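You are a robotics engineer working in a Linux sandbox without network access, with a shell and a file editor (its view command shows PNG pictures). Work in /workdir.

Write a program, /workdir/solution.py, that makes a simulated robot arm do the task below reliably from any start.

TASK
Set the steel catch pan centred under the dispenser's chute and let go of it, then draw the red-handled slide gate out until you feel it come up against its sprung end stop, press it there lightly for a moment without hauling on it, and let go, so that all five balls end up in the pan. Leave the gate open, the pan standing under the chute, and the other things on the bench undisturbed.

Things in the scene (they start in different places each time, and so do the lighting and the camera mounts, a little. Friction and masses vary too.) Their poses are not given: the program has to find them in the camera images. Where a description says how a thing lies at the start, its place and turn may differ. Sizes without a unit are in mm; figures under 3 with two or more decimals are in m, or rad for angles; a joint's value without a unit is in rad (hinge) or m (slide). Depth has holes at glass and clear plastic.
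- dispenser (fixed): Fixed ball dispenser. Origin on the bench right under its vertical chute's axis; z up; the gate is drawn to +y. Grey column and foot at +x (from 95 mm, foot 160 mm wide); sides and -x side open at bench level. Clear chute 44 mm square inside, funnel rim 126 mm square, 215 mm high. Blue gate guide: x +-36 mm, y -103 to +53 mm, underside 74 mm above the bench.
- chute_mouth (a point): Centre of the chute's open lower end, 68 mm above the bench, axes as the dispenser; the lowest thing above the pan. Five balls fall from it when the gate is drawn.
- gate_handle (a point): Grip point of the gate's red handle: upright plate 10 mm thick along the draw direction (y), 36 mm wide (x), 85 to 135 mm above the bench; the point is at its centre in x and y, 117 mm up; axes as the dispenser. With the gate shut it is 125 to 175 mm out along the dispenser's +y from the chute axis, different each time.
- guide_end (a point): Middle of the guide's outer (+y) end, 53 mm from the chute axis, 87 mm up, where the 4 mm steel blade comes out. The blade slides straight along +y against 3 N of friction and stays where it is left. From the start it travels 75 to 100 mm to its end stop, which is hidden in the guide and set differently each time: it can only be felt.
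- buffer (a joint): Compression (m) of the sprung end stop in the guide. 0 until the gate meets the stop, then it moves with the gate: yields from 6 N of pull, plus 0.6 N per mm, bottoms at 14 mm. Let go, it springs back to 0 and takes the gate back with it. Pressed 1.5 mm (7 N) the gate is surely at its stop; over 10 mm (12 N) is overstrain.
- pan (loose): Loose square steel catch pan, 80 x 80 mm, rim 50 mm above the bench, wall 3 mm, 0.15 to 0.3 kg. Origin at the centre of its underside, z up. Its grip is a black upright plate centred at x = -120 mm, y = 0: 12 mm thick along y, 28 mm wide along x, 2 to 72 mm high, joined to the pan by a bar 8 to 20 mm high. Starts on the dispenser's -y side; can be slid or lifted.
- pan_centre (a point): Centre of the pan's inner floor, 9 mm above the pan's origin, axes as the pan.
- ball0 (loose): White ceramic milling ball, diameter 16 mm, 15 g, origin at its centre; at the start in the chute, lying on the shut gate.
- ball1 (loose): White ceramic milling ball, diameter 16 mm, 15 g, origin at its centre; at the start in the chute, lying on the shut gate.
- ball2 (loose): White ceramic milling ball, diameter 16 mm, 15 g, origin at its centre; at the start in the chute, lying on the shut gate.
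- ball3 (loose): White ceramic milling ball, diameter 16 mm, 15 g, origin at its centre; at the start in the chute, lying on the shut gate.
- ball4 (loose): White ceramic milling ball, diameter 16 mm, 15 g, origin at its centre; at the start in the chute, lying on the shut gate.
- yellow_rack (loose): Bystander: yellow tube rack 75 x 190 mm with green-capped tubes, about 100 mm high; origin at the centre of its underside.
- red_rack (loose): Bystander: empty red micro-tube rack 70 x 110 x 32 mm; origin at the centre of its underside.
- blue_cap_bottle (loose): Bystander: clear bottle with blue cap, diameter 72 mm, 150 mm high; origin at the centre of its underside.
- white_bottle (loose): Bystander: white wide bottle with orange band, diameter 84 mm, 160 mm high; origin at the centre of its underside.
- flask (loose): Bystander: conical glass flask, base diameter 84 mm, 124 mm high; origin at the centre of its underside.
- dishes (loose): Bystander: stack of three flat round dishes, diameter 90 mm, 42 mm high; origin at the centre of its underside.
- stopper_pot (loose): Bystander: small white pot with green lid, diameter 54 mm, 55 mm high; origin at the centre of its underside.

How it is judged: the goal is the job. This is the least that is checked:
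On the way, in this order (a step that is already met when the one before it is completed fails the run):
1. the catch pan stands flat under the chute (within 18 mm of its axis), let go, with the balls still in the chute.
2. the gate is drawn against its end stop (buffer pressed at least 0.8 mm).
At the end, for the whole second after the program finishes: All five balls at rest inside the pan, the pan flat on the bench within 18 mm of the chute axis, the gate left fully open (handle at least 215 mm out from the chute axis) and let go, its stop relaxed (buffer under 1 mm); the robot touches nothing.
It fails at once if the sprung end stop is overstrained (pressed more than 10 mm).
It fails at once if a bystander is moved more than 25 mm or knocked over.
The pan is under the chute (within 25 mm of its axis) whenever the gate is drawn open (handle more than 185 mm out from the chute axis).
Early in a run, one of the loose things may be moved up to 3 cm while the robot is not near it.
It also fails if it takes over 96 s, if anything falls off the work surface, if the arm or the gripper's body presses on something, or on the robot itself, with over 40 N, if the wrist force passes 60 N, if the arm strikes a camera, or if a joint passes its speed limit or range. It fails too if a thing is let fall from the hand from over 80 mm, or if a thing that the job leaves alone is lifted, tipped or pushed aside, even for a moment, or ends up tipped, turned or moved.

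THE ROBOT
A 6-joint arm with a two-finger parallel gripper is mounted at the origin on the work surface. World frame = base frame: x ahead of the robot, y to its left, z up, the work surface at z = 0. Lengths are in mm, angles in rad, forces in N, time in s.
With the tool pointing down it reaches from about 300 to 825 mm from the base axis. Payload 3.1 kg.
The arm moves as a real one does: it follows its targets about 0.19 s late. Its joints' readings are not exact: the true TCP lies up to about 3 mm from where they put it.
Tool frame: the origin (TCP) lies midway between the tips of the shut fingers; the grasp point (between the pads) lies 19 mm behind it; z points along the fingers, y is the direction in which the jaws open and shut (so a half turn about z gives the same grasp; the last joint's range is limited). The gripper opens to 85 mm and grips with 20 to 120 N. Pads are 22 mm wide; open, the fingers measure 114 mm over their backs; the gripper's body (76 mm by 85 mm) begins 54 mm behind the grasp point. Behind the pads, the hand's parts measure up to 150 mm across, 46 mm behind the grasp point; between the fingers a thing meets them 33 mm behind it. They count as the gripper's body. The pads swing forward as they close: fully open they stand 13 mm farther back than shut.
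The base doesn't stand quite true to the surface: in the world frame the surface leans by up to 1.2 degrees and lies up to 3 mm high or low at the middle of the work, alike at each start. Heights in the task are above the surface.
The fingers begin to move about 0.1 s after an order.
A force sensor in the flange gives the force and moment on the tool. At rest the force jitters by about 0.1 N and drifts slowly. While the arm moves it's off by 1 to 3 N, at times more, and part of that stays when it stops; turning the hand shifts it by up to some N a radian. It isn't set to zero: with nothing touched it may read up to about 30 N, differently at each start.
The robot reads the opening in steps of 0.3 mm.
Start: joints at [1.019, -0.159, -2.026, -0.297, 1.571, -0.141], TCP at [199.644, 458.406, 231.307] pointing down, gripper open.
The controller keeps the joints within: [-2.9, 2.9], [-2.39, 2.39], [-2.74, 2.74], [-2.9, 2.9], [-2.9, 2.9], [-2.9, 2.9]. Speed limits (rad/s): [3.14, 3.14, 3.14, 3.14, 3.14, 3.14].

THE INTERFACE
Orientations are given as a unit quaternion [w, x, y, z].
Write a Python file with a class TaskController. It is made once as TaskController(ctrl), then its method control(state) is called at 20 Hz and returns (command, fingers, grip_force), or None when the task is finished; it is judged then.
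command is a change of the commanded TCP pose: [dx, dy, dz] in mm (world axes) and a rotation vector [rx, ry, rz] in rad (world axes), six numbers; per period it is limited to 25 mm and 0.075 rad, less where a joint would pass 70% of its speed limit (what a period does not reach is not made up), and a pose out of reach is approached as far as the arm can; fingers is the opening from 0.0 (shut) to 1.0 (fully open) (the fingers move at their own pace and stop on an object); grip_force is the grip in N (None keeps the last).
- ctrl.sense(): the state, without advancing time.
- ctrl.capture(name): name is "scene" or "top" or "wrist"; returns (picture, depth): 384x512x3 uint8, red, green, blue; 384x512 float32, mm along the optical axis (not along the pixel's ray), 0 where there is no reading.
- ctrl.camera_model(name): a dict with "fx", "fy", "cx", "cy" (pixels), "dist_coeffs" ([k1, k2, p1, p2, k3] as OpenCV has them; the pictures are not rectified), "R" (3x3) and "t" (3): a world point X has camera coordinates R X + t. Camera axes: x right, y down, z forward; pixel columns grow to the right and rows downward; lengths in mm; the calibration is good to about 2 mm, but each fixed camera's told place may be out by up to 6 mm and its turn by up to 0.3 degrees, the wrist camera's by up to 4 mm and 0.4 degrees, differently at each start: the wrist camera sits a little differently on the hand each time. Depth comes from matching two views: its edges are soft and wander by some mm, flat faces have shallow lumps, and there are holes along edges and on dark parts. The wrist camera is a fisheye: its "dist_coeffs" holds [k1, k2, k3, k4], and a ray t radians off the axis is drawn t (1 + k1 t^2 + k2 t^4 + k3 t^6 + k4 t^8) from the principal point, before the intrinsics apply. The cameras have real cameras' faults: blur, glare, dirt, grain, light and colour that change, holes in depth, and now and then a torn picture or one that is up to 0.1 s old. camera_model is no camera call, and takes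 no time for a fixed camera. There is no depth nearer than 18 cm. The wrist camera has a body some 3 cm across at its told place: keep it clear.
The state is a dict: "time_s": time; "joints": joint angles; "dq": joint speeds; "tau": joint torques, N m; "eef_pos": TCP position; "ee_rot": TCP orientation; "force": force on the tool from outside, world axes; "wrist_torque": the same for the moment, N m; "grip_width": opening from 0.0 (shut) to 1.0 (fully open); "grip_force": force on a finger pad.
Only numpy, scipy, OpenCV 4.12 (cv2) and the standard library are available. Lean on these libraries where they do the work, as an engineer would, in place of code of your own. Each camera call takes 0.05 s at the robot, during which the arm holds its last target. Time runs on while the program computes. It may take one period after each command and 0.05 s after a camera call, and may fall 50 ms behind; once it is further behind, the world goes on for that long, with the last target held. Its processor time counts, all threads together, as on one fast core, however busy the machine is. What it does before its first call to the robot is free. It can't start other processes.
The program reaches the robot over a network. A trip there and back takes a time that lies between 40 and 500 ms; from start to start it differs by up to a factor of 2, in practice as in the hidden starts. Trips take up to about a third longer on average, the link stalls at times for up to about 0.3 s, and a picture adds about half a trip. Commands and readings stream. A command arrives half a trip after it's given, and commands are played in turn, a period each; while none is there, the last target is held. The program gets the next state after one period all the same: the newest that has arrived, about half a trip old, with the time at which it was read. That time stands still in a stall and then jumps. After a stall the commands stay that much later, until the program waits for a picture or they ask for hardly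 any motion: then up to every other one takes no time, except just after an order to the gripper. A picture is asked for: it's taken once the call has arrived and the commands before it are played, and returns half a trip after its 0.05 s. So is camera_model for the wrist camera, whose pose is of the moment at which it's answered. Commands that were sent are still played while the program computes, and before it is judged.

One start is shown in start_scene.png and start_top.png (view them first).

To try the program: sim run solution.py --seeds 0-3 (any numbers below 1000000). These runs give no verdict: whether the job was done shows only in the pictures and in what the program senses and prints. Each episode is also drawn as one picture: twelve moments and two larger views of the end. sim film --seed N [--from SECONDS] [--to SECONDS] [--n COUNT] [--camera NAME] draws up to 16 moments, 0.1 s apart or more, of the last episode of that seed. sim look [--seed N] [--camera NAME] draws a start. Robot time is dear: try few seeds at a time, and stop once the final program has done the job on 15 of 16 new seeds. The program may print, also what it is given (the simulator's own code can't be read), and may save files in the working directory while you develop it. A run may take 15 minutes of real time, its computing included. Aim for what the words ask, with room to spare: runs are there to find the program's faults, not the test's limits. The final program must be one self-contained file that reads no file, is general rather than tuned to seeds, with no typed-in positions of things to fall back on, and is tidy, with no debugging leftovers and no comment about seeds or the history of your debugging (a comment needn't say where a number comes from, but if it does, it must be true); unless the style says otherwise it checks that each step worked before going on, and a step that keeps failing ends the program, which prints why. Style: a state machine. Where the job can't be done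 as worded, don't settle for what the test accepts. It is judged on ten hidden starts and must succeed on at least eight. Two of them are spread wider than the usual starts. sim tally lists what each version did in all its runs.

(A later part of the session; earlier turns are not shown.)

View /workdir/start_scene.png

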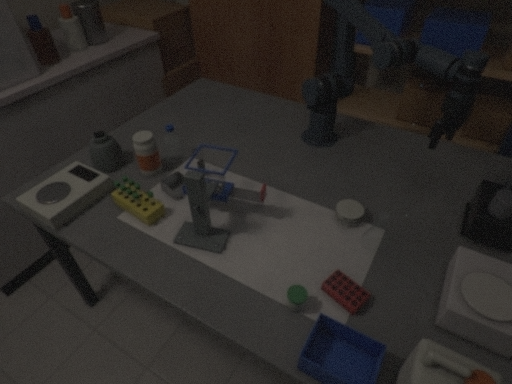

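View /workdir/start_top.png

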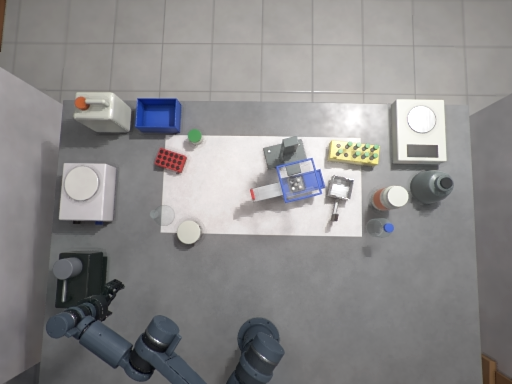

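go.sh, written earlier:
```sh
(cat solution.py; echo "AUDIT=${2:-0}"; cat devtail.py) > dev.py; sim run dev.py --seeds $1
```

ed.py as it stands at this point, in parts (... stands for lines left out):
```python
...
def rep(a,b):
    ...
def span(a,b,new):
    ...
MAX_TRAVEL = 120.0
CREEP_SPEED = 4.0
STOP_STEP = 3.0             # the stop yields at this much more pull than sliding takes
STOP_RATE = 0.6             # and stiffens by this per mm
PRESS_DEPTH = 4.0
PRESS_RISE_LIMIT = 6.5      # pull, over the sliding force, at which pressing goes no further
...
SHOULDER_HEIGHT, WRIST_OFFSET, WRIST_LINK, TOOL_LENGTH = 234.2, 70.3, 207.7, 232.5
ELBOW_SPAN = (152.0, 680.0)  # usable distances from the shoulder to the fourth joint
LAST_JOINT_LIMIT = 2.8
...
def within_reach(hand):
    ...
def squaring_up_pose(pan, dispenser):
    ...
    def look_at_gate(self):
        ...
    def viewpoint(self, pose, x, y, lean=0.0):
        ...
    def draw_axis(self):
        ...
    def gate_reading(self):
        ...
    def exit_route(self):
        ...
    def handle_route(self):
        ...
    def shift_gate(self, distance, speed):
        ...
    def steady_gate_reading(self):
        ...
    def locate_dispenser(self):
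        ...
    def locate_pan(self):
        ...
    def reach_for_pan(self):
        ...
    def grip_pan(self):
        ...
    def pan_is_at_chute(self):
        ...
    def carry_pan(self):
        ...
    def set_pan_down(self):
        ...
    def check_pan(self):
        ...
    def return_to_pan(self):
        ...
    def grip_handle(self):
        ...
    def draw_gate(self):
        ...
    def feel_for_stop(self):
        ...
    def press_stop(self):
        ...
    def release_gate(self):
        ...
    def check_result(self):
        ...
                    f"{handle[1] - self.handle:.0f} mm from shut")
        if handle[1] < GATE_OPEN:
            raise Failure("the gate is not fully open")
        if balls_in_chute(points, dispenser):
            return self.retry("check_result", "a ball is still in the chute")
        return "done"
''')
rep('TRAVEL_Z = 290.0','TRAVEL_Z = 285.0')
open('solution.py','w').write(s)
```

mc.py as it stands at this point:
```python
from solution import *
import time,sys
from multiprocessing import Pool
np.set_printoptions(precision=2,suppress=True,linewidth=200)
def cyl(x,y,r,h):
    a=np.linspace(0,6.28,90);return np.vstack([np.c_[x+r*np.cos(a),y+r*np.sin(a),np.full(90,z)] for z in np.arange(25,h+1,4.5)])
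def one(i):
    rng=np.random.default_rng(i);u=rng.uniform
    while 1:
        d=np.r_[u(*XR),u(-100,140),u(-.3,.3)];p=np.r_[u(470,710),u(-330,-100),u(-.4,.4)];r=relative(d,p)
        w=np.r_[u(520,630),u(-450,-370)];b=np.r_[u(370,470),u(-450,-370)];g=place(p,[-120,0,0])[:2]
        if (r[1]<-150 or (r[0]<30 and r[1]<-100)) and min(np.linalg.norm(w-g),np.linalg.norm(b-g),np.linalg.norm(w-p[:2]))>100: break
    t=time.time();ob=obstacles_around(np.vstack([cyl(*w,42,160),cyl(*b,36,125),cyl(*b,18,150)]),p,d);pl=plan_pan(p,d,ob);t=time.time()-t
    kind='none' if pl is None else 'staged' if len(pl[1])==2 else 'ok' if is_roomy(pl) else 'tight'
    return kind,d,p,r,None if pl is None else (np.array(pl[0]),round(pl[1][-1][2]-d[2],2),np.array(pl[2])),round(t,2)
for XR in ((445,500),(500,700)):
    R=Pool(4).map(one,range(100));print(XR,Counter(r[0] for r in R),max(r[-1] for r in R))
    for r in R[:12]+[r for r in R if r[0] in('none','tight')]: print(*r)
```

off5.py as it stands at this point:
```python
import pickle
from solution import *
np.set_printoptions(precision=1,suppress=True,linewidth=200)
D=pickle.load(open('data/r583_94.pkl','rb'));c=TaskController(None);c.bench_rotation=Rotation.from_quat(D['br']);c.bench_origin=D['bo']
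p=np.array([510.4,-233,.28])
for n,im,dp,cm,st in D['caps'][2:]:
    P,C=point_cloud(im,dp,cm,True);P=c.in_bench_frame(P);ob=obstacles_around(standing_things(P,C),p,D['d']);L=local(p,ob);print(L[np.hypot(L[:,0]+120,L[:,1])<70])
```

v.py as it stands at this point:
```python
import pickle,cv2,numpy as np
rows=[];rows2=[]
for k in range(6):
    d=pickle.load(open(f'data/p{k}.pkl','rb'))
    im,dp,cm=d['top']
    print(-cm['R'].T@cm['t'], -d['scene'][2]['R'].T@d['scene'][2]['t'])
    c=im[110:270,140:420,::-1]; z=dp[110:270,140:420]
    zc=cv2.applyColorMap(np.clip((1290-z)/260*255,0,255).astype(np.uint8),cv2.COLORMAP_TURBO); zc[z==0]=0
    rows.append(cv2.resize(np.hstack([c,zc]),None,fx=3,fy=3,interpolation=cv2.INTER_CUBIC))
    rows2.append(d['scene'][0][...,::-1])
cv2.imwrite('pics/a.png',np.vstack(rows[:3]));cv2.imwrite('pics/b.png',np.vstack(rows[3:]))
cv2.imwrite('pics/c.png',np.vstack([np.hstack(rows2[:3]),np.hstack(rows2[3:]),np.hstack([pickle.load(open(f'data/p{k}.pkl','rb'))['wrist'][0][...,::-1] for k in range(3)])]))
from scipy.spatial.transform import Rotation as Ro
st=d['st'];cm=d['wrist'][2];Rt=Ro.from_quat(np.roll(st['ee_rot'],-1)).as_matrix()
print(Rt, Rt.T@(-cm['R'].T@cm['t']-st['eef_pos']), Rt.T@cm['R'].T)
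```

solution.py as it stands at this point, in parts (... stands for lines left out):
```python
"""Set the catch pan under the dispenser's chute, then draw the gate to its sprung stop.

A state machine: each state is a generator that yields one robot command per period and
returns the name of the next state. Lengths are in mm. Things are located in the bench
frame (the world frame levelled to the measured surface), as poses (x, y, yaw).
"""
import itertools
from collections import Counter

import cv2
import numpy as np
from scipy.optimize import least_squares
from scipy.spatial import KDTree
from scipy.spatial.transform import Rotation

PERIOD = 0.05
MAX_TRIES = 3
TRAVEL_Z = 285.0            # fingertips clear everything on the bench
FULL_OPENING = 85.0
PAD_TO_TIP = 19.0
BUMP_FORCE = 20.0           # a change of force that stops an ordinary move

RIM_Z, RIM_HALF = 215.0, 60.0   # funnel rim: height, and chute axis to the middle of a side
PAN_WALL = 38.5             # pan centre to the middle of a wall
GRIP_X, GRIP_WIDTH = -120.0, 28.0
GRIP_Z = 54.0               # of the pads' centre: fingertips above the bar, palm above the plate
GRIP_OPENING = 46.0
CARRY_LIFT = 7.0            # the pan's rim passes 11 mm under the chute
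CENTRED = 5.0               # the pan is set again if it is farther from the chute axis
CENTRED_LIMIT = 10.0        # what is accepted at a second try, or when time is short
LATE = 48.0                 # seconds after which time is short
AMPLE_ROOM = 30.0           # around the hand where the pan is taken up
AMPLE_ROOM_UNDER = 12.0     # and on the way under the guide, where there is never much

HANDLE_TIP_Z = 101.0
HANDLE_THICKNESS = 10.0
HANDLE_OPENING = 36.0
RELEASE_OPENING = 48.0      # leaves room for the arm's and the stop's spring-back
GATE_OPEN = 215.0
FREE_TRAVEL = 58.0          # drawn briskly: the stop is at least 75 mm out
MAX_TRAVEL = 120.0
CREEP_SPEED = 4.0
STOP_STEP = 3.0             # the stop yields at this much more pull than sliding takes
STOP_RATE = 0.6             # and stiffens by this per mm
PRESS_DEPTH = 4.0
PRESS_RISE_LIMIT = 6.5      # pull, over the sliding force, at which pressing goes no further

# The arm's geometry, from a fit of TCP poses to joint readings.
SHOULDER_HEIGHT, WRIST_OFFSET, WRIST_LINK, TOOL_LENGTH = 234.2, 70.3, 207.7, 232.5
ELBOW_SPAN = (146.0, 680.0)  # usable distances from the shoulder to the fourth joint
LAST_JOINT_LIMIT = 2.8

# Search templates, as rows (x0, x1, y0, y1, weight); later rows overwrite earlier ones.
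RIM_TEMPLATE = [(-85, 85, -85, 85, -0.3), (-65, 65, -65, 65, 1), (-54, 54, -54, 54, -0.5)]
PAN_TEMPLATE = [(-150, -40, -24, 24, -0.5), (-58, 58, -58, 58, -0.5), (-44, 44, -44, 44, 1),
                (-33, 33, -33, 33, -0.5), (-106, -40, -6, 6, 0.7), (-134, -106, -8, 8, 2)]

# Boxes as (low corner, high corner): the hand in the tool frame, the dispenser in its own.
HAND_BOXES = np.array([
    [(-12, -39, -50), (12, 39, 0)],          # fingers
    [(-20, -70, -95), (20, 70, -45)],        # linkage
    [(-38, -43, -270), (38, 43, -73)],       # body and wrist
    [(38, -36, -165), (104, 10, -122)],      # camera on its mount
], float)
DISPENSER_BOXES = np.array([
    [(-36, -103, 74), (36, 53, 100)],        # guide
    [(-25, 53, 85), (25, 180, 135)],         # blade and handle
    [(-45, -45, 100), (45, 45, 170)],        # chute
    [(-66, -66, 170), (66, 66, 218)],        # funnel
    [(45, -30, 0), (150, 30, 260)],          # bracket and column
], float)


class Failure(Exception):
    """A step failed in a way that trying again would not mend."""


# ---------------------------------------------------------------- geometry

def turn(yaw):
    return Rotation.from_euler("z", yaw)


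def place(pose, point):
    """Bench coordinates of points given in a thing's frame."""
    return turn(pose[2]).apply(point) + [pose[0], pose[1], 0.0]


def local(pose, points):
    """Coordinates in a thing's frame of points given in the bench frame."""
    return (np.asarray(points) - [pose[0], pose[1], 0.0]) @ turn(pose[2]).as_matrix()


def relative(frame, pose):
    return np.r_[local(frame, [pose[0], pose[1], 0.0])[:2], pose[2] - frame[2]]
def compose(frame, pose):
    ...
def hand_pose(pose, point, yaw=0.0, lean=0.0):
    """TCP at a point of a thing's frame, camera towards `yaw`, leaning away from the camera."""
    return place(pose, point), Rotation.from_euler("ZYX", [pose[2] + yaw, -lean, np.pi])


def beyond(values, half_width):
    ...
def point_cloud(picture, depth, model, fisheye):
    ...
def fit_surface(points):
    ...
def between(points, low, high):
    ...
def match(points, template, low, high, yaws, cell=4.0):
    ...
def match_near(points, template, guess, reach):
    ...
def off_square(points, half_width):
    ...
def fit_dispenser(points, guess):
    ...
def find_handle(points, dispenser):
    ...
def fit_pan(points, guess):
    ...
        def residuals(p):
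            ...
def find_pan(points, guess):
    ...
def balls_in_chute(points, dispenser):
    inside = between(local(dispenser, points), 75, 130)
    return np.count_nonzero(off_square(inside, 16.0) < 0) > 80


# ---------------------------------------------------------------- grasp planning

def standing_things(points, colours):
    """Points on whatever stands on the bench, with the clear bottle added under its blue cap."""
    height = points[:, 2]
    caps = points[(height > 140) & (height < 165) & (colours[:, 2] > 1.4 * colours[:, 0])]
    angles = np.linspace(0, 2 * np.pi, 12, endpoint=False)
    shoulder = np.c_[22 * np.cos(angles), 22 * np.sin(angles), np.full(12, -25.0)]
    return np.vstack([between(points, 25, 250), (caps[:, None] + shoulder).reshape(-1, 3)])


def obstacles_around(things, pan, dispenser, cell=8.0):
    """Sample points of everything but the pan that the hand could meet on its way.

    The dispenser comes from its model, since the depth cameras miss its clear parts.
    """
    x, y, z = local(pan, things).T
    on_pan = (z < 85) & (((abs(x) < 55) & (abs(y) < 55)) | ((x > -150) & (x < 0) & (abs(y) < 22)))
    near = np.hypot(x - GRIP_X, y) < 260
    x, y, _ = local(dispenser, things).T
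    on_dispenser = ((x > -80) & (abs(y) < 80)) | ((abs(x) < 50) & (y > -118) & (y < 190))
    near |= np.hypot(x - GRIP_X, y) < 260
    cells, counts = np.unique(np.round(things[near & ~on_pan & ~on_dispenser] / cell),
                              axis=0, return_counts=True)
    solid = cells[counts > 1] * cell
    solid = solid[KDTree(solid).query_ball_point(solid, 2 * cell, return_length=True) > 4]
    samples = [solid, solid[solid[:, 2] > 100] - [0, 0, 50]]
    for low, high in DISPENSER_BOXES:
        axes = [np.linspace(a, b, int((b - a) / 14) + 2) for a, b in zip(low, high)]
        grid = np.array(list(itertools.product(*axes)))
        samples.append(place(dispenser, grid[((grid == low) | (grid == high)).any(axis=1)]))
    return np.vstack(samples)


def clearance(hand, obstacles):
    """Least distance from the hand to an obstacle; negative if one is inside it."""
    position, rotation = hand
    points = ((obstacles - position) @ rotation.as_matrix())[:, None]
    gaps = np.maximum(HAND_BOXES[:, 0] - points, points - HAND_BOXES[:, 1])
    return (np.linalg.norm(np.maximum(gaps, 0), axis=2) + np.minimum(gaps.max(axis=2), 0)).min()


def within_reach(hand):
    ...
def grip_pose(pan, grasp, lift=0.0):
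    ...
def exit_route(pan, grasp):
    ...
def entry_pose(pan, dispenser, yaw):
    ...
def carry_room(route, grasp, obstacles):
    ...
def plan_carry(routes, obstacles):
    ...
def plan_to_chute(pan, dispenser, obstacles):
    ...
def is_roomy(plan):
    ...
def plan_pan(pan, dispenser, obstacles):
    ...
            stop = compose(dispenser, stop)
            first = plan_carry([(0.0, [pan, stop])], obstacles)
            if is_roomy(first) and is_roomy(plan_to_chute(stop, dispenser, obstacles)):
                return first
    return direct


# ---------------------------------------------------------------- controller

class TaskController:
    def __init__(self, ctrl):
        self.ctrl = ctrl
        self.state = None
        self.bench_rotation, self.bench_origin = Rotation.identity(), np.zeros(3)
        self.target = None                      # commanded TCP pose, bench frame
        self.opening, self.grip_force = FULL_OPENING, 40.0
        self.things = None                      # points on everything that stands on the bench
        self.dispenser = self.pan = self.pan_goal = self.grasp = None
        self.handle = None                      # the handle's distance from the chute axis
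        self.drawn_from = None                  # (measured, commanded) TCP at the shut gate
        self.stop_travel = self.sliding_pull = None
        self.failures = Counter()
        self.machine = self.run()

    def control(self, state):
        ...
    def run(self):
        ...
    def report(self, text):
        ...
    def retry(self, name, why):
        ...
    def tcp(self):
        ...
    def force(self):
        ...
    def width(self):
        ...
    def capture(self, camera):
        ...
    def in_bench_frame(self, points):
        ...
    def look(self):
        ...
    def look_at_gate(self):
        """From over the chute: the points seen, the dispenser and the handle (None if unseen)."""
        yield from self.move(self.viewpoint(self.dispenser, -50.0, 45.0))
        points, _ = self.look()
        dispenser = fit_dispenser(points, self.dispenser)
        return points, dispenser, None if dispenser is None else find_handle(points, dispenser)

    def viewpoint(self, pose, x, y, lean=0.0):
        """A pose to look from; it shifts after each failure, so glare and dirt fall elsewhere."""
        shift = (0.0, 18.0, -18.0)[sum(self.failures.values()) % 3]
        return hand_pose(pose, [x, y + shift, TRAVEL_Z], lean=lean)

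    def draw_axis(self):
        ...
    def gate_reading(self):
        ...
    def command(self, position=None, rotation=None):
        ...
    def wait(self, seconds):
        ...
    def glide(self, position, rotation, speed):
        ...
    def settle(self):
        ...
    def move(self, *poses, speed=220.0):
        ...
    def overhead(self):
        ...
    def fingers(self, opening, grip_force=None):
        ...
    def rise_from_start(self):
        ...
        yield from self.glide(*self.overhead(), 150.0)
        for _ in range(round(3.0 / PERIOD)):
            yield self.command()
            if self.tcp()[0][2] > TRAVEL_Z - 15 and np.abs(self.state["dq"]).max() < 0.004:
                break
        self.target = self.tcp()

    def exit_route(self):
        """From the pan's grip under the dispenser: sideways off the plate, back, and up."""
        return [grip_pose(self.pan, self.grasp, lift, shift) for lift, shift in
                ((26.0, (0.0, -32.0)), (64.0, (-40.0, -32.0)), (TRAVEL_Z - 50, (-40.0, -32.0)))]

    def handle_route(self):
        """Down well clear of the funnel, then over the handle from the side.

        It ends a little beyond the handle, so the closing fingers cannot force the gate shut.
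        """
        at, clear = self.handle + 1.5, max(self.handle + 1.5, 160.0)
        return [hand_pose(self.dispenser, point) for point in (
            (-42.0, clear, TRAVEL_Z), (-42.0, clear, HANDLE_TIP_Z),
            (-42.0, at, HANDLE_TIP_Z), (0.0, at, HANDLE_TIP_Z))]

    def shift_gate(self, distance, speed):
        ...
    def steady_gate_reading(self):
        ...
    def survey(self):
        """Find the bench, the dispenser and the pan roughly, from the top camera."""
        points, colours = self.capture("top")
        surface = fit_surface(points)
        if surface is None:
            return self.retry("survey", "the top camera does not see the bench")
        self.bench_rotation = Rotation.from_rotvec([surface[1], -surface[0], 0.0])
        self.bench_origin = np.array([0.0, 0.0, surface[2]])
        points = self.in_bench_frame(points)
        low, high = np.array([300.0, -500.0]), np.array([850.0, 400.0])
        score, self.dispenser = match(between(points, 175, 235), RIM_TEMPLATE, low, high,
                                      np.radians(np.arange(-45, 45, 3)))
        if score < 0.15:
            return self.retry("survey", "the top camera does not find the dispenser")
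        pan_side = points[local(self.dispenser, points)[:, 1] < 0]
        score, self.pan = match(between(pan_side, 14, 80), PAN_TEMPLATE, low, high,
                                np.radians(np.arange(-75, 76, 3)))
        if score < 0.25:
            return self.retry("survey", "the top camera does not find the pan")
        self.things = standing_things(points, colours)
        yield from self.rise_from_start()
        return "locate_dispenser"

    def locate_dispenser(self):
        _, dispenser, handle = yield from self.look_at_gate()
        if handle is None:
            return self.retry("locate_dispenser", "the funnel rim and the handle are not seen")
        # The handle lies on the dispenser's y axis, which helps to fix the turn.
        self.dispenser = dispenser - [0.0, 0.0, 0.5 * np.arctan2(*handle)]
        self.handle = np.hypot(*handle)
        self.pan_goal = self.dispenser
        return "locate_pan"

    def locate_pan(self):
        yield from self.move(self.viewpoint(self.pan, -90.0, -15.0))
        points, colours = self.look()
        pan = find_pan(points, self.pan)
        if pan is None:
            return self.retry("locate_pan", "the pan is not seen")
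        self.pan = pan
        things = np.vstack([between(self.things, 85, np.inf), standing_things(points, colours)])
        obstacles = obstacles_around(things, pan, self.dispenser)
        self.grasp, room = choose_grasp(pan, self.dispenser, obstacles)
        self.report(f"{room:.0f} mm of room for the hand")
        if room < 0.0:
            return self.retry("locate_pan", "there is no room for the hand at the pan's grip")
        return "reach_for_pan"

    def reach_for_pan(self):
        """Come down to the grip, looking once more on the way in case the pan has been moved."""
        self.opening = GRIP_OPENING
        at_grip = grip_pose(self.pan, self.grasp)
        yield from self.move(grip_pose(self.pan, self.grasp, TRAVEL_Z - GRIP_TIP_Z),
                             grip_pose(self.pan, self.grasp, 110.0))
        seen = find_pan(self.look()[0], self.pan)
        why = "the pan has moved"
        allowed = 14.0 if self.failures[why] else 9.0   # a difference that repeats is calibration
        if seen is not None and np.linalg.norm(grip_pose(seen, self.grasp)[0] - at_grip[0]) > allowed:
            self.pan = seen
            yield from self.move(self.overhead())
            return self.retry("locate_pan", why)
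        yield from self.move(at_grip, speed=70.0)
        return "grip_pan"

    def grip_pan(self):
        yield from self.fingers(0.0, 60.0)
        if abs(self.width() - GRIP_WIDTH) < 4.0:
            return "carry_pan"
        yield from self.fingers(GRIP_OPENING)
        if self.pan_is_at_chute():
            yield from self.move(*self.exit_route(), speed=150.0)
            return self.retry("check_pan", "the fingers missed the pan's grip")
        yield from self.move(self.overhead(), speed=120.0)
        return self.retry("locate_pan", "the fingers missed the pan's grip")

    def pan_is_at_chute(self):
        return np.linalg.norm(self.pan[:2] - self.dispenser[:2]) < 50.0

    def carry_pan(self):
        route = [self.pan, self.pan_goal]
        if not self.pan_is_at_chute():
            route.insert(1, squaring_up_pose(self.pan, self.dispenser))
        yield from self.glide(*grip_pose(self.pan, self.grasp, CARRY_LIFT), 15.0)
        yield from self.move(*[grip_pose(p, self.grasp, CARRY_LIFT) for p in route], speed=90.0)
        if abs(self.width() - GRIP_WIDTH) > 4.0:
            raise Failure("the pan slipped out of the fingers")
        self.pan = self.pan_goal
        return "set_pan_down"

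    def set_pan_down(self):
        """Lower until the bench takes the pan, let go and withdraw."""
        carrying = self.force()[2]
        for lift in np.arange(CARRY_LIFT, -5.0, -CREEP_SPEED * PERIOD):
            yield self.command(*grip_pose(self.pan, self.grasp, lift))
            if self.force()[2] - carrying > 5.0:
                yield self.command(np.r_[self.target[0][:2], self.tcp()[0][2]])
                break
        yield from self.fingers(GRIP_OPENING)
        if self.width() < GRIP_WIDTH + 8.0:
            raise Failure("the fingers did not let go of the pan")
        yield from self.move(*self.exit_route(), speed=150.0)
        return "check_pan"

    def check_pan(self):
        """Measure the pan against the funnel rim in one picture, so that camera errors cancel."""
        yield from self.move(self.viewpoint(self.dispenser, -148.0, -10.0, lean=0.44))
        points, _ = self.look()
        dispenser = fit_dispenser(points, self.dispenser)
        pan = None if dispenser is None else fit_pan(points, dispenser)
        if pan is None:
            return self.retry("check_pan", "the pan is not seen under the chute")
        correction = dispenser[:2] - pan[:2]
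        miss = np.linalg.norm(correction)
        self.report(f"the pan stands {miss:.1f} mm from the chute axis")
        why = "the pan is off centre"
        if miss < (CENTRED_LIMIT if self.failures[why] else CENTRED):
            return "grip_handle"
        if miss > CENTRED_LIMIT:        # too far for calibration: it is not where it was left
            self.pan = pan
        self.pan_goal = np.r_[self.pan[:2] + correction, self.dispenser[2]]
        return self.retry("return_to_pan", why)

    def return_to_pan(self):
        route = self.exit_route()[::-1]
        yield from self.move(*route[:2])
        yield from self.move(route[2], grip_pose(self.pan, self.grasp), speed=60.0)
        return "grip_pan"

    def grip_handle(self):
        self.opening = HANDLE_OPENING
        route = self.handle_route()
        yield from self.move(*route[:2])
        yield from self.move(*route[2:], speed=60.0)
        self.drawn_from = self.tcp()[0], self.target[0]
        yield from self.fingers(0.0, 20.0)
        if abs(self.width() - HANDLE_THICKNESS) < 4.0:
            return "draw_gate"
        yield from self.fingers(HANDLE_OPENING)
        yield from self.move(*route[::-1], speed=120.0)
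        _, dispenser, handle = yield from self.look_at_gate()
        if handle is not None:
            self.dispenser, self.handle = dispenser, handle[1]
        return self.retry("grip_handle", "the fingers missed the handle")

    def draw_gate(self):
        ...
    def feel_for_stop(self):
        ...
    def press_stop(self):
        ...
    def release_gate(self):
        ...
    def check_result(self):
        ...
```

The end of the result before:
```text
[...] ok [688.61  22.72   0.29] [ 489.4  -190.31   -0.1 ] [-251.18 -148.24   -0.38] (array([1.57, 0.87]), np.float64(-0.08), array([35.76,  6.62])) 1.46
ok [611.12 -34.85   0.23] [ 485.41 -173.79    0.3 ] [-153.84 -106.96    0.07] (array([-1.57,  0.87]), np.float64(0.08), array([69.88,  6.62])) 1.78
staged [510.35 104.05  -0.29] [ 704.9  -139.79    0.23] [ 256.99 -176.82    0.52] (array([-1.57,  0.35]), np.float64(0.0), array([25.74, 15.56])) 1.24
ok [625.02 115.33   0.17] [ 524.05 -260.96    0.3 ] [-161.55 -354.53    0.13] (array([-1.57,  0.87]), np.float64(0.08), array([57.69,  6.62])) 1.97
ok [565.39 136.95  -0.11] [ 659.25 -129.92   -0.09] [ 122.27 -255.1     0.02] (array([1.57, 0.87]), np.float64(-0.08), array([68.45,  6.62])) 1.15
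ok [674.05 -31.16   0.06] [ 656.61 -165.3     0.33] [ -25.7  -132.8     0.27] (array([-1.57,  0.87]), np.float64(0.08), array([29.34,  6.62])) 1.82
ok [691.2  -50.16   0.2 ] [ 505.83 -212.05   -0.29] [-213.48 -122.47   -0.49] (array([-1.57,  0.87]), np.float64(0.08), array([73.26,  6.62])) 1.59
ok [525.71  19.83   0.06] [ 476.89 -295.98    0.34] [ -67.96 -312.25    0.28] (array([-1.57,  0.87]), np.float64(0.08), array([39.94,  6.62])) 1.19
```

```bash
cd /workdir; cat > carve.py <<'E'
import pickle,glob
from solution import *
V=[]
for f in glob.glob('data/r*.pkl'):
    D=pickle.load(open(f,'rb'));R=Rotation.from_quat(D['br'])
    for n,im,dp,cm,st in D['caps'][1:]: V.append((D['d'],R,D['bo'],dp,cm,im,st))
def seen_through(pts):
    a=b=0
    for d,R,bo,dp,cm,_,_ in V:
        X=(R.apply(place(d,pts))+bo)@cm['R'].T+cm['t'];t=np.arctan2(np.hypot(X[:,0],X[:,1]),X[:,2]);k=t*(1+cm['dist_coeffs'][0]*t*t)/np.hypot(X[:,0],X[:,1])
        u=(X[:,0]*k*cm['fx']+cm['cx']).round().astype(int);v=(X[:,1]*k*cm['fy']+cm['cy']).round().astype(int);ok=(u>=0)&(u<512)&(v>=0)&(v<384)&(X[:,2]>0)
        z=dp[v[ok],u[ok]];a+=(z>X[ok,2]+12).sum();b+=ok.sum()
    return a/max(b,1)
for z in range(70,226,10):
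    print(z,*['%d:%2d'%(w,100*seen_through(np.c_[np.full(9,-w),np.linspace(-w,w,9)*.9,np.full(9,z)])) for w in range(20,76,5)])
d,R,bo,dp,cm,im,st=V[0];c=TaskController(None);c.bench_rotation=R;c.bench_origin=bo
for d,R,bo,dp,cm,im,st in V[:12]:
    L=local(d,c.in_bench_frame(point_cloud(im,dp,cm,True)[0]));g=L[(abs(L[:,0])<40)&(abs(L[:,0])>28)&(L[:,1]<-40)&(L[:,1]>-100)&(L[:,2]>70)&(L[:,2]<130)]
    if len(g)>50: print(st,np.percentile(g[:,2],[50,90,98]))
E
python3 carve.py
```

```text
70 20:10 25: 0 30: 0 35:15 40:31 45:35 50:38 55:42 60:44 65:44 70:45 75:45
80 20: 8 25: 0 30: 0 35: 4 40:28 45:31 50:39 55:42 60:41 65:41 70:43 75:45
90 20:11 25: 0 30: 0 35: 0 40:19 45:36 50:40 55:40 60:41 65:41 70:41 75:44
100 20:18 25: 0 30: 0 35: 0 40:19 45:35 50:38 55:39 60:40 65:41 70:41 75:41
110 20: 4 25: 0 30: 1 35: 1 40:24 45:31 50:34 55:38 60:40 65:40 70:40 75:41
120 20: 0 25: 0 30: 1 35: 3 40:29 45:32 50:33 55:35 60:39 65:39 70:40 75:40
130 20: 0 25: 0 30: 1 35: 3 40:11 45:34 50:28 55:35 60:39 65:39 70:39 75:40
140 20: 0 25: 0 30: 1 35: 1 40: 2 45:23 50:31 55:34 60:38 65:39 70:38 75:39
150 20:14 25: 0 30: 0 35: 0 40: 1 45: 4 50:31 55:27 60:35 65:38 70:39 75:42
160 20:18 25: 3 30: 0 35: 0 40: 0 45: 1 50:20 55:30 60:34 65:36 70:42 75:42
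170 20:22 25:15 30: 0 35: 0 40: 0 45: 0 50: 2 55:30 60:27 65:32 70:41 75:38
180 20:20 25:17 30:10 35: 0 40: 0 45: 0 50: 0 55:11 60:30 65:31 70:37 75:37
190 20:18 25:17 30:13 35: 6 40: 0 45: 0 50: 0 55: 1 60:31 65:28 70:35 75:50
200 20: 0 25:14 30:14 35: 9 40: 0 45: 0 50: 0 55: 6 60: 9 65:32 70:47 75:94
210 20: 0 25: 0 30:12 35:12 40: 5 45: 0 50: 0 55: 6 60: 0 65:38 70:89 75:91
220 20: 0 25: 0 30: 0 35:10 40: 9 45: 6 50: 1 55: 4 60:15 65:63 70:93 75:91
locate_pan [97.66377289 98.86686386 99.65981018]
reach_for_pan [78.92422936 84.54683911 86.92929001]
check_pan [ 95.20660524 101.68537622 113.55849875]
locate_pan [ 97.06733882  98.54808543 100.30179223]
reach_for_pan [78.34618461 82.44825863 83.76818646]
check_pan [ 95.62058054 101.06127246 113.58731176]
locate_pan [85.59140385 95.66231441 96.67138774]
```

```bash
cd /workdir; cat > ed3.py <<'E'
s=open('solution.py').read()
def rep(a,b):
    global s
    assert s.count(a)==1,(s.count(a),a)
    s=s.replace(a,b)
def span(a,b,new):
    global s
    i=s.index(a); j=s.index(b,i) if b else len(s)
    s=s[:i]+new+s[j:]
rep("(146.0, 680.0)","(144.0, 680.0)")
rep("AMPLE_ROOM_UNDER = 12.0     #","AMPLE_ROOM_UNDER = 8.0      #")
rep("from collections import Counter","from collections import Counter, namedtuple")
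rep("    [(-20, -70, -95), (20, 70, -45)],        # linkage\n","    [(-16, -57, -65), (16, 57, -40)],        # linkage\n    [(-16, -70, -112), (16, 70, -65)],\n")
rep('''    [(-36, -103, 74), (36, 53, 100)],        # guide
''','''    [(-36, -103, 74), (36, 53, 98)],         # guide
''')
rep('''    [(-45, -45, 100), (45, 45, 170)],        # chute
    [(-66, -66, 170), (66, 66, 218)],        # funnel
''','''    [(-32, -32, 98), (32, 32, 140)],         # chute
    [(-41, -41, 140), (41, 41, 165)],        # funnel
    [(-52, -52, 165), (52, 52, 190)],
    [(-64, -64, 190), (64, 64, 216)],
''')
rep('''class Failure(''','''# A grasp is the hand's (yaw, lean) relative to the pan; a route is a list of pan poses.
Carry = namedtuple("Carry", "grasp route room_at_pickup room_after")


class Failure(''')
span('def place(','def local','''def place(pose, point):
    """Bench coordinates of points given in a thing's frame (or in each of several frames)."""
    pose = np.asarray(pose)
    return turn(pose[..., 2]).apply(point) + pose * [1.0, 1.0, 0.0]


''')
rep('''    return place(pose, point), Rotation.from_euler("ZYX", [pose[2] + yaw, -lean, np.pi])''',
'''    return place(pose, point), turn(pose[..., 2]) * Rotation.from_euler("ZYX", [yaw, -lean, np.pi])''')
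span('def clearance','# ---------------------------------------------------------------- controller','''def clearance(hands, obstacles):
    """Least distance from the hand, over several poses, to an obstacle (at most AMPLE_ROOM)."""
    least = AMPLE_ROOM
    low, high = HAND_BOXES[:, 0].min(axis=0) - least, HAND_BOXES[:, 1].max(axis=0) + least
    for position, axes in zip(hands[0], hands[1].as_matrix()):
        points = (obstacles - position) @ axes
        points = points[((points > low) & (points < high)).all(axis=1), None]
        gaps = np.maximum(np.maximum(HAND_BOXES[:, 0] - points, points - HAND_BOXES[:, 1]), 0.0)
        least = np.linalg.norm(gaps, axis=2).min(initial=least)
        if least == 0.0:
            break
    return least


def within_reach(hands):
    """Whether the elbow and the last joint stay inside their ranges in all of the poses."""
    positions, rotations = hands
    to_camera, approach = rotations.apply([1.0, 0.0, 0.0]), rotations.apply([0.0, 0.0, 1.0])
    wrist = positions - TOOL_LENGTH * approach
    radius = np.maximum(np.hypot(wrist[:, 0], wrist[:, 1]), WRIST_OFFSET)
    across = turn(np.arctan2(wrist[:, 1], wrist[:, 0]) - np.arcsin(WRIST_OFFSET / radius)).apply([0, 1, 0])
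    link = np.cross(approach, across)
    link /= np.linalg.norm(link, axis=1, keepdims=True)
    fourth_joint = wrist - WRIST_LINK * link - WRIST_OFFSET * across
    span = np.linalg.norm(fourth_joint - [0.0, 0.0, SHOULDER_HEIGHT], axis=1)
    return (ELBOW_SPAN[0] < span.min() and span.max() < ELBOW_SPAN[1]
            and (to_camera * link).sum(axis=1).min() > np.cos(LAST_JOINT_LIMIT))


def grip_pose(pan, grasp, offset=(0.0, 0.0, 0.0)):
    """The hand on the pan's grip, or offset from there in the pan's frame.

    The jaws close across the plate's width. That puts the wrist camera to one side (facing
    forward it would strike the funnel) and leaves the hand free to lean sideways.
    """
    pads, rotation = hand_pose(pan, np.add([GRIP_X, 0.0, GRIP_Z], offset), *grasp)
    return pads + rotation.apply([0.0, 0.0, PAD_TO_TIP]), rotation


def up(height):
    return 0.0, 0.0, height


def exit_offsets(grasp):
    """Off the grip to the side the hand leans to, back from the funnel, and up."""
    side = 34.0 if grasp[0] * grasp[1] < 0 else -34.0
    return [(0.0, side, 8.0), (-35.0, side, 50.0), (-35.0, side, ABOVE_GRIP)]


def try_carry(grasp, route, obstacles):
    """The carry with the room it leaves around the hand, or None if it is out of reach."""
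    legs = np.vstack([np.linspace(a, b, 6)[1:] for a, b in zip(route, route[1:])])
    descent = [up(height) for height in np.linspace(0.0, ABOVE_GRIP, 7)]
    withdrawal = [up(0.0)] + exit_offsets(grasp)
    pickup = grip_pose(np.vstack([[route[0]] * len(descent), legs[:2]]), grasp,
                       descent + [up(CARRY_LIFT)] * 2)
    after = grip_pose(np.vstack([[route[-1]] * len(withdrawal), legs[2:]]), grasp,
                      withdrawal + [up(CARRY_LIFT)] * (len(legs) - 2))
    if not (within_reach(after) and within_reach(pickup)):
        return None
    room = clearance(pickup, obstacles)
    return Carry(grasp, route, room, room and clearance(after, obstacles))


def best_carry(routes, obstacles):
    """The best carry along one of the (cost, route) options: roomy and upright. None if none."""
    grasps = itertools.product((np.pi / 2, -np.pi / 2), np.radians([0, 10, -10, 20, 30, 40, 50]))
    options = [(cost + 12.0 * abs(grasp[1]), grasp, route)
               for grasp, (cost, route) in itertools.product(grasps, routes)]
    best, best_cost = None, np.inf
    for cost, grasp, route in sorted(options, key=lambda option: option[0]):
        if cost >= best_cost:
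            break
        carry = try_carry(grasp, route, obstacles)
        if carry is not None and carry.room_after > 0.0:
            cost += AMPLE_ROOM - carry.room_at_pickup + 3.0 * max(AMPLE_ROOM_UNDER - carry.room_after, 0.0)
            if cost < best_cost:
                best, best_cost = carry, cost
    return best


def carry_to_chute(pan, dispenser, obstacles):
    """Square up clear of the column, then pass in under the guide.

    Near the robot's base, a lean of the hand and a slight turn of the pan gain reach.
    """
    entry_y = max(relative(dispenser, pan)[1], -155.0)
    return best_carry([(40.0 * abs(yaw), [pan, compose(dispenser, [-3.0, entry_y, yaw]), dispenser + up(yaw)])
                       for yaw in (0.0, 0.1, -0.1)], obstacles)


def is_roomy(carry):
    return carry is not None and carry.room_at_pickup > 10.0 and carry.room_after > 4.0


def plan_carry(pan, dispenser, obstacles):
    """The next carry: to the chute, or, if no one grasp suits both ends, to a stop on the way."""
    direct = carry_to_chute(pan, dispenser, obstacles)
    if not is_roomy(direct):
        for stop in ([-3.0, -160.0, 0.0], [25.0, -170.0, 0.0], [0.0, -215.0, 0.0]):
            stop = compose(dispenser, stop)
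            first = best_carry([(0.0, [pan, stop])], obstacles)
            if is_roomy(first) and is_roomy(carry_to_chute(stop, dispenser, obstacles)):
                return first
    return direct


''')
rep("GRIP_OPENING = 46.0\n","GRIP_OPENING = 46.0\nABOVE_GRIP = 245.0          # lifts the hand from the grip to about travelling height\n")
rep('''        self.dispenser = self.pan = self.pan_goal = self.grasp = None
''','''        self.dispenser = self.pan = None
        self.grasp = self.route = None          # of the carry in hand
''')
span('    def exit_route(self)','    def handle_route','''    def exit_route(self):
        return [grip_pose(self.pan, self.grasp, offset) for offset in exit_offsets(self.grasp)]

    def pan_is_at_chute(self):
        return np.linalg.norm(self.pan[:2] - self.dispenser[:2]) < 50.0

''')
rep("        self.pan_goal = self.dispenser\n","")
span("        obstacles = obstacles_around(things, pan","        return \"reach_for_pan\"",'''        carry = plan_carry(pan, self.dispenser, obstacles_around(things, pan, self.dispenser))
        if carry is None:
            return self.retry("locate_pan", "no grasp on the pan has the room and the reach")
        self.grasp, self.route = carry.grasp, carry.route
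        self.report(f"hand leaning {np.degrees(self.grasp[1]):.0f} degrees, with "
                    f"{carry.room_at_pickup:.0f} and {carry.room_after:.0f} mm of room")
''')
rep('''grip_pose(self.pan, self.grasp, TRAVEL_Z - GRIP_TIP_Z),
                             grip_pose(self.pan, self.grasp, 110.0))''','''*[grip_pose(self.pan, self.grasp, up(h)) for h in (ABOVE_GRIP, 105.0)])''')
span('''    def pan_is_at_chute(self):
        return np.linalg.norm(self.pan[:2] - self.dispenser[:2]) < 50.0

    def carry_pan''','        if abs(self.width() - GRIP_WIDTH) > 4.0','''    def carry_pan(self):
        lifted = [grip_pose(pose, self.grasp, up(CARRY_LIFT)) for pose in self.route]
        yield from self.glide(*lifted[0], 15.0)
        yield from self.move(*lifted, speed=90.0)
''')
rep("self.pan = self.pan_goal","self.pan = self.route[-1]")
rep("grip_pose(self.pan, self.grasp, lift))\n","grip_pose(self.pan, self.grasp, up(lift)))\n")
rep('''        yield from self.move(*self.exit_route(), speed=150.0)
        return "check_pan"''','''        yield from self.withdraw()
        return "check_pan" if self.pan_is_at_chute() else "locate_pan"''')
rep('''            yield from self.move(*self.exit_route(), speed=150.0)
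''','''            yield from self.withdraw()
''')
rep('''    def pan_is_at_chute''','''    def withdraw(self):
        aside, back, above = self.exit_route()
        yield from self.glide(*aside, 70.0)
        yield from self.move(back, above, speed=180.0)

    def pan_is_at_chute''')
span('''        yield from self.move(self.viewpoint(self.dispenser, -148.0''','    def grip_handle','''        side = np.sign(self.grasp[0])
        yield from self.move(self.viewpoint(self.dispenser, -125.0 + 10.0 * side, -50.0 * side, self.grasp[0]))
        points, _ = self.look()
        dispenser = fit_dispenser(points, self.dispenser)
        pan = None if dispenser is None else fit_pan(points, np.r_[dispenser[:2], self.pan[2]])
        if pan is None:
            return self.retry("check_pan", "the pan is not seen under the chute")
        correction = dispenser[:2] - pan[:2]
        miss = np.linalg.norm(correction)
        self.report(f"the pan stands {miss:.1f} mm from the chute axis")
        why = "the pan is off centre"
        if miss < (CENTRED_LIMIT if self.failures[why] or self.state["time_s"] > LATE else CENTRED):
            return "grip_handle"
        if miss > CENTRED_LIMIT:        # too far for calibration: it is not where it was left
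            self.pan = pan
        self.route = [self.pan, self.pan + np.r_[correction, 0.0]]
        return self.retry("return_to_pan", why)

    def return_to_pan(self):
        aside, back, above = self.exit_route()
        yield from self.move(above, back)
        yield from self.move(aside, grip_pose(self.pan, self.grasp), speed=60.0)
        return "grip_pan"

''')
rep("def viewpoint(self, pose, x, y, lean=0.0)","def viewpoint(self, pose, x, y, yaw=0.0)")
rep("[x, y + shift, TRAVEL_Z], lean=lean)","[x, y + shift, TRAVEL_Z], yaw)")
rep("TRAVEL_Z = 285.0","TRAVEL_Z = 290.0")
rep("(0.0, 18.0, -18.0)","(0.0, 15.0, -15.0)")
open('solution.py','w').write(s)
E
python3 ed3.py; sed -i 's/plan_pan/plan_carry/; s/np.array(pl\[2\])/np.array(pl[2:])/; s/R\[:12\]/R[:6]/' mc.py; OMP_NUM_THREADS=1 python3 mc.py
```

```text
(445, 500) Counter({'ok': 86, 'staged': 9, 'none': 4, 'tight': 1}) 0.12
ok [480.03 -35.25  -0.28] [ 473.97 -142.95    0.33] [  23.45 -105.29    0.61] (array([1.57, 0.7 ]), np.float64(0.0), array([27.59,  9.61])) 0.03
ok [473.15 128.11  -0.21] [ 697.68 -258.28   -0.06] [ 301.3  -330.04    0.15] (array([-1.57,  0.35]), np.float64(-0.1), array([30.  ,  4.43])) 0.05
ok [459.39 -28.36   0.19] [ 492.06 -191.98    0.18] [   1.43 -166.84   -0.01] (array([1.57, 0.17]), np.float64(0.0), array([30.,  9.])) 0.01
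ok [449.71 -43.17   0.18] [ 609.72 -308.35   -0.05] [ 109.73 -289.63   -0.23] (array([1.57, 0.17]), np.float64(0.0), array([30.,  9.])) 0.02
ok [496.87  22.72   0.29] [ 489.4  -190.31   -0.1 ] [ -67.21 -202.28   -0.38] (array([1.57, 0.  ]), np.float64(0.0), array([30.,  9.])) 0.01
ok [475.56 -34.85   0.23] [ 485.41 -173.79    0.3 ] [ -21.78 -137.57    0.07] (array([1.57, 0.  ]), np.float64(0.0), array([30.,  9.])) 0.01
none [447.85 104.05  -0.29] [ 704.9  -139.79    0.23] [ 316.79 -158.67    0.52] None 0.05
none [468.12 122.21  -0.14] [ 484.41 -258.58    0.17] [  67.65 -375.08    0.31] None 0.05
none [445.22 109.32  -0.15] [ 626.25 -218.66    0.23] [ 229.31 -296.25    0.39] None 0.08
none [451.74 -38.05  -0.06] [ 702.6  -292.67    0.29] [ 264.85 -240.03    0.34] None 0.07
tight [455.41 -86.39  -0.11] [ 536.81 -258.19   -0.4 ] [  98.96 -162.32   -0.29] (array([1.57, 0.87]), np.float64(0.0), array([ 0.29, 14.  ])) 0.09
(500, 700) Counter({'ok': 100}) 0.15
ok [627.39 -35.25  -0.28] [ 473.97 -142.95    0.33] [-118.36 -145.36    0.61] (array([1.57, 0.  ]), np.float64(0.0), array([30.,  9.])) 0.02
ok [602.36 128.11  -0.21] [ 697.68 -258.28   -0.06] [ 175.02 -357.42    0.15] (array([1.57, 0.  ]), np.float64(0.0), array([30.,  9.])) 0.02
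ok [552.32 -28.36   0.19] [ 492.06 -191.98    0.18] [ -89.86 -149.42   -0.01] (array([1.57, 0.  ]), np.float64(0.0), array([30.,  9.])) 0.02
ok [517.13 -43.17   0.18] [ 609.72 -308.35   -0.05] [  43.41 -277.51   -0.23] (array([1.57, 0.  ]), np.float64(0.0), array([30.,  9.])) 0.02
ok [688.61  22.72   0.29] [ 489.4  -190.31   -0.1 ] [-251.18 -148.24   -0.38] (array([1.57, 0.  ]), np.float64(0.0), array([30.,  9.])) 0.01
ok [611.12 -34.85   0.23] [ 485.41 -173.79    0.3 ] [-153.84 -106.96    0.07] (array([1.57, 0.  ]), np.float64(0.0), array([30.,  9.])) 0.02
```

```bash
cd /workdir; cat > off5.py <<'E'
import pickle
from solution import *
import v1
np.set_printoptions(precision=2,suppress=True,linewidth=200)
D=pickle.load(open('data/r583_94.pkl','rb'));c=TaskController(None);c.bench_rotation=Rotation.from_quat(D['br']);c.bench_origin=D['bo']
n,im,dp,cm,_=D['caps'][0];P,C=point_cloud(im,dp,cm,False);P=c.in_bench_frame(P);T=between(standing_things(P,C),85,999)
s,p=match(between(P,14,80),PAN_TEMPLATE,np.array([300.,-500]),np.array([850.,400]),np.radians(np.arange(-75,76,3)));print(p)
o=[]
for n,im,dp,cm,st in D['caps'][2:]:
    P,C=point_cloud(im,dp,cm,True);P=c.in_bench_frame(P);p=find_pan(P,p);print(p)
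    th=np.vstack([T,standing_things(P,C)])
    for m in (v1.obstacles_around,obstacles_around):
        ob=m(th,p,D['d']);L=local(p,ob);print(L[np.hypot(L[:,0]+120,L[:,1])<85])
    print(plan_carry(p,D['d'],ob))
    zc=cv2.applyColorMap(np.clip((480-dp),0,255).astype(np.uint8),cv2.COLORMAP_TURBO);zc[dp==0]=0;o.append(np.hstack([im[...,::-1],zc]))
cv2.imwrite('pics/a.png',np.vstack(o))
E
python3 off5.py
```

View /workdir/pics/a.png

```text
[ 534.   -234.      0.26]
[ 511.18 -233.76    0.27]
[[-148.18    1.93   32.  ]]
[]
Carry(grasp=(1.5707963267948966, np.float64(0.0)), route=[array([ 511.18, -233.76,    0.27]), array([590.59, -59.95,   0.06]), array([583.99,  94.94,   0.06])], room_at_pickup=np.float64(30.0), room_after=np.float64(8.999999999999986))
[ 510.44 -232.98    0.28]
[]
[]
Carry(grasp=(1.5707963267948966, np.float64(0.0)), route=[array([ 510.44, -232.98,    0.28]), array([590.59, -59.95,   0.06]), array([583.99,  94.94,   0.06])], room_at_pickup=np.float64(30.0), room_after=np.float64(8.999999999999986))
```

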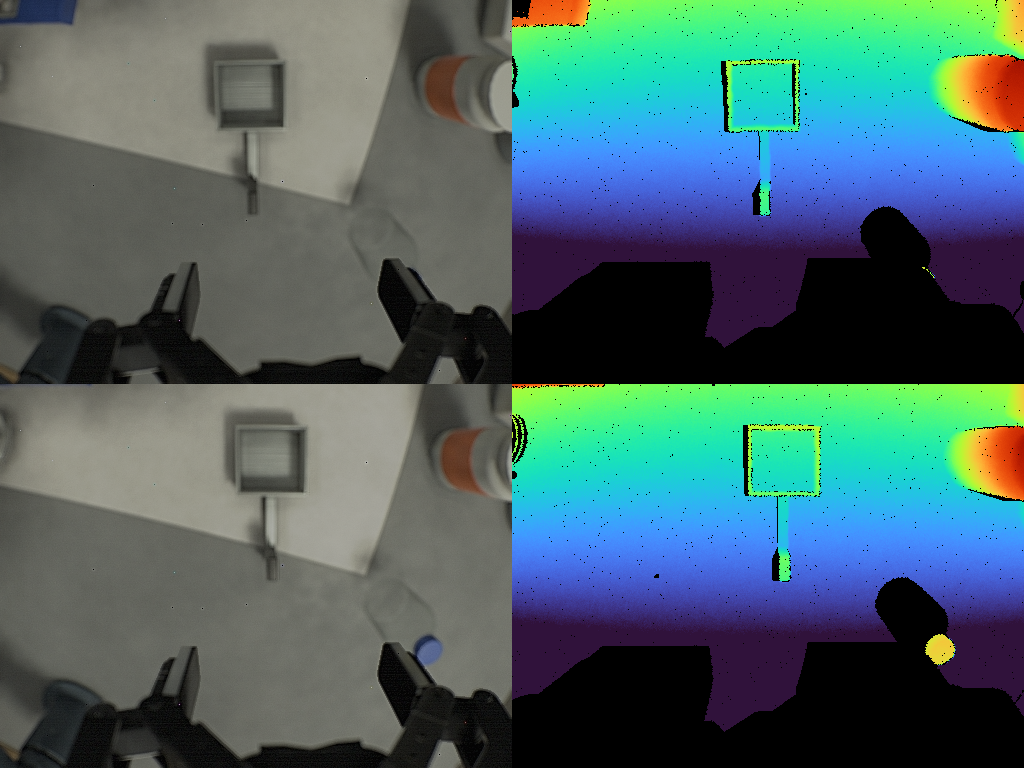

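```bash
cd /workdir; python3 - <<'E'
s=open('solution.py').read()
def rep(a,b):
    global s
    assert s.count(a)==1,a
    s=s.replace(a,b)
a=s.index('def standing_things');b=s.index('    cells, counts = np.unique')
s=s[:a]+'''def standing_things(points, colours, pan):
    """Points on all that stands on the bench but the pan; the clear bottle is added under its cap."""
    x, y, z = local(pan, points).T
    on_pan = (z < 85) & (((abs(x) < 58) & (abs(y) < 58)) | ((x > -160) & (x < 0) & (abs(y) < 25)))
    caps = points[(z > 140) & (z < 165) & (colours[:, 2] > 1.4 * colours[:, 0])]
    angles = np.linspace(0, 2 * np.pi, 12, endpoint=False)
    shoulder = np.c_[22 * np.cos(angles), 22 * np.sin(angles), np.full(12, -25.0)]
    return np.vstack([between(points[~on_pan], 25, 250), (caps[:, None] + shoulder).reshape(-1, 3)])


def obstacles_around(things, pan, dispenser, cell=8.0):
    """Sample points of what the hand could meet on its way, without stray depth readings.

    The dispenser comes from its model, since the depth cameras miss its clear parts.
    """
    x, y, _ = local(pan, things).T
    near = np.hypot(x - GRIP_X, y) < 260
    x, y, _ = local(dispenser, things).T
    near |= np.hypot(x - GRIP_X, y) < 260
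    on_dispenser = ((x > -80) & (abs(y) < 80)) | ((abs(x) < 50) & (y > -118) & (y < 190))
'''+s[b:]
rep('''things[near & ~on_pan & ~on_dispenser] / cell),
                              axis=0, return_counts=True)''','''things[near & ~on_dispenser] / cell), axis=0, return_counts=True)''')
rep("self.things = standing_things(points, colours)","self.things = standing_things(points, colours, self.pan)")
rep("np.vstack([between(self.things, 85, np.inf), standing_things(points, colours)])","np.vstack([self.things, standing_things(points, colours, pan)])")
rep("# points on everything that stands on the bench","# points on the bystanders, from the top camera")
open('solution.py','w').write(s)
E
cat > f.sh <<'E'
grep -vE '  [a-z_]+_[a-z_]+$|survey|printed|drawn'
E
sh go.sh 102,218,250,232 | sh f.sh
```

```text
seed 102: stopped at 96.01 s: out of time (96.01 s, 0.78 s of it while the program computed)
  peaks (forces smoothed over 0.04 s; joint_speed as a share of its limit): {'wrist_N': 12.8, 'joint_speed': 0.51}
      6.9 s  hand leaning 30 degrees, with 30 and 30 mm of room
       disp [ 4.6318e+02  9.3800e+01 -1.2000e-01] pan [ 5.0767e+02 -1.4346e+02  2.9000e-01] rel [  71.45 -230.58    0.41] handle 160.3 grasp [1.57 0.52]
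     26.4 s  hand leaning 30 degrees, with 30 and 30 mm of room
       disp [ 4.6318e+02  9.3800e+01 -1.2000e-01] pan [ 4.4597e+02 -6.4070e+01 -1.1000e-01] rel [   1.04 -158.8     0.  ] handle 160.3 grasp [1.57 0.52]
     44.7 s  hand leaning 30 degrees, with 30 and 30 mm of room
       disp [ 4.6318e+02  9.3800e+01 -1.2000e-01] pan [ 4.4587e+02 -6.5030e+01 -1.1000e-01] rel [ 1.0500e+00 -1.5977e+02  1.0000e-02] handle 160.3 grasp [1.57 0.52]
     62.9 s  hand leaning 30 degrees, with 30 and 30 mm of room
       disp [ 4.6318e+02  9.3800e+01 -1.2000e-01] pan [ 4.4583e+02 -6.5100e+01 -1.1000e-01] rel [   1.02 -159.84    0.  ] handle 160.3 grasp [1.57 0.52]
     81.1 s  hand leaning 30 degrees, with 30 and 30 mm of room
       disp [ 4.6318e+02  9.3800e+01 -1.2000e-01] pan [ 4.4584e+02 -6.5000e+01 -1.1000e-01] rel [ 1.0200e+00 -1.5974e+02  1.0000e-02] handle 160.3 grasp [1.57 0.52]
seed 218: ran (27.89 s, 0.4 s of it while the program computed)
  peaks (forces smoothed over 0.04 s; joint_speed as a share of its limit): {'wrist_N': 12.59, 'joint_speed': 0.43}
      6.6 s  hand leaning 20 degrees, with 30 and 9 mm of room
       disp [ 5.5539e+02 -8.9180e+01  8.0000e-02] pan [ 5.5719e+02 -2.1165e+02  1.0000e-01] rel [-8.2800e+00 -1.2221e+02  2.0000e-02] handle 148.9 grasp [1.57 0.35]
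     23.3 s  the pan is not seen under the chute
     24.5 s  the pan is not seen under the chute
     26.1 s  giving up in check_pan: the pan is not seen under the chute
    /workdir/data/r555_-89.pkl
seed 250: ran (12.87 s, 0.38 s of it while the program computed)
  peaks (forces smoothed over 0.04 s; joint_speed as a share of its limit): {'wrist_N': 2.04, 'joint_speed': 0.27}
      7.4 s  no grasp on the pan has the room and the reach
      9.0 s  no grasp on the pan has the room and the reach
     10.8 s  giving up in locate_pan: no grasp on the pan has the room and the reach
    /workdir/data/r456_15.pkl
seed 232: ran (31.52 s, 0.44 s of it while the program computed)
  peaks (forces smoothed over 0.04 s; joint_speed as a share of its limit): {'wrist_N': 8.88, 'joint_speed': 0.43}
      6.8 s  hand leaning 20 degrees, with 30 and 9 mm of room
       disp [ 4.8558e+02  1.1370e+01 -1.3000e-01] pan [ 6.2598e+02 -1.9359e+02 -1.5000e-01] rel [ 1.6655e+02 -1.8434e+02 -1.0000e-02] handle 143.9 grasp [1.57 0.35]
     25.8 s  the pan is not seen under the chute
     27.8 s  the pan is not seen under the chute
     29.6 s  giving up in check_pan: the pan is not seen under the chute
    /workdir/data/r485_11.pkl
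4 run
```

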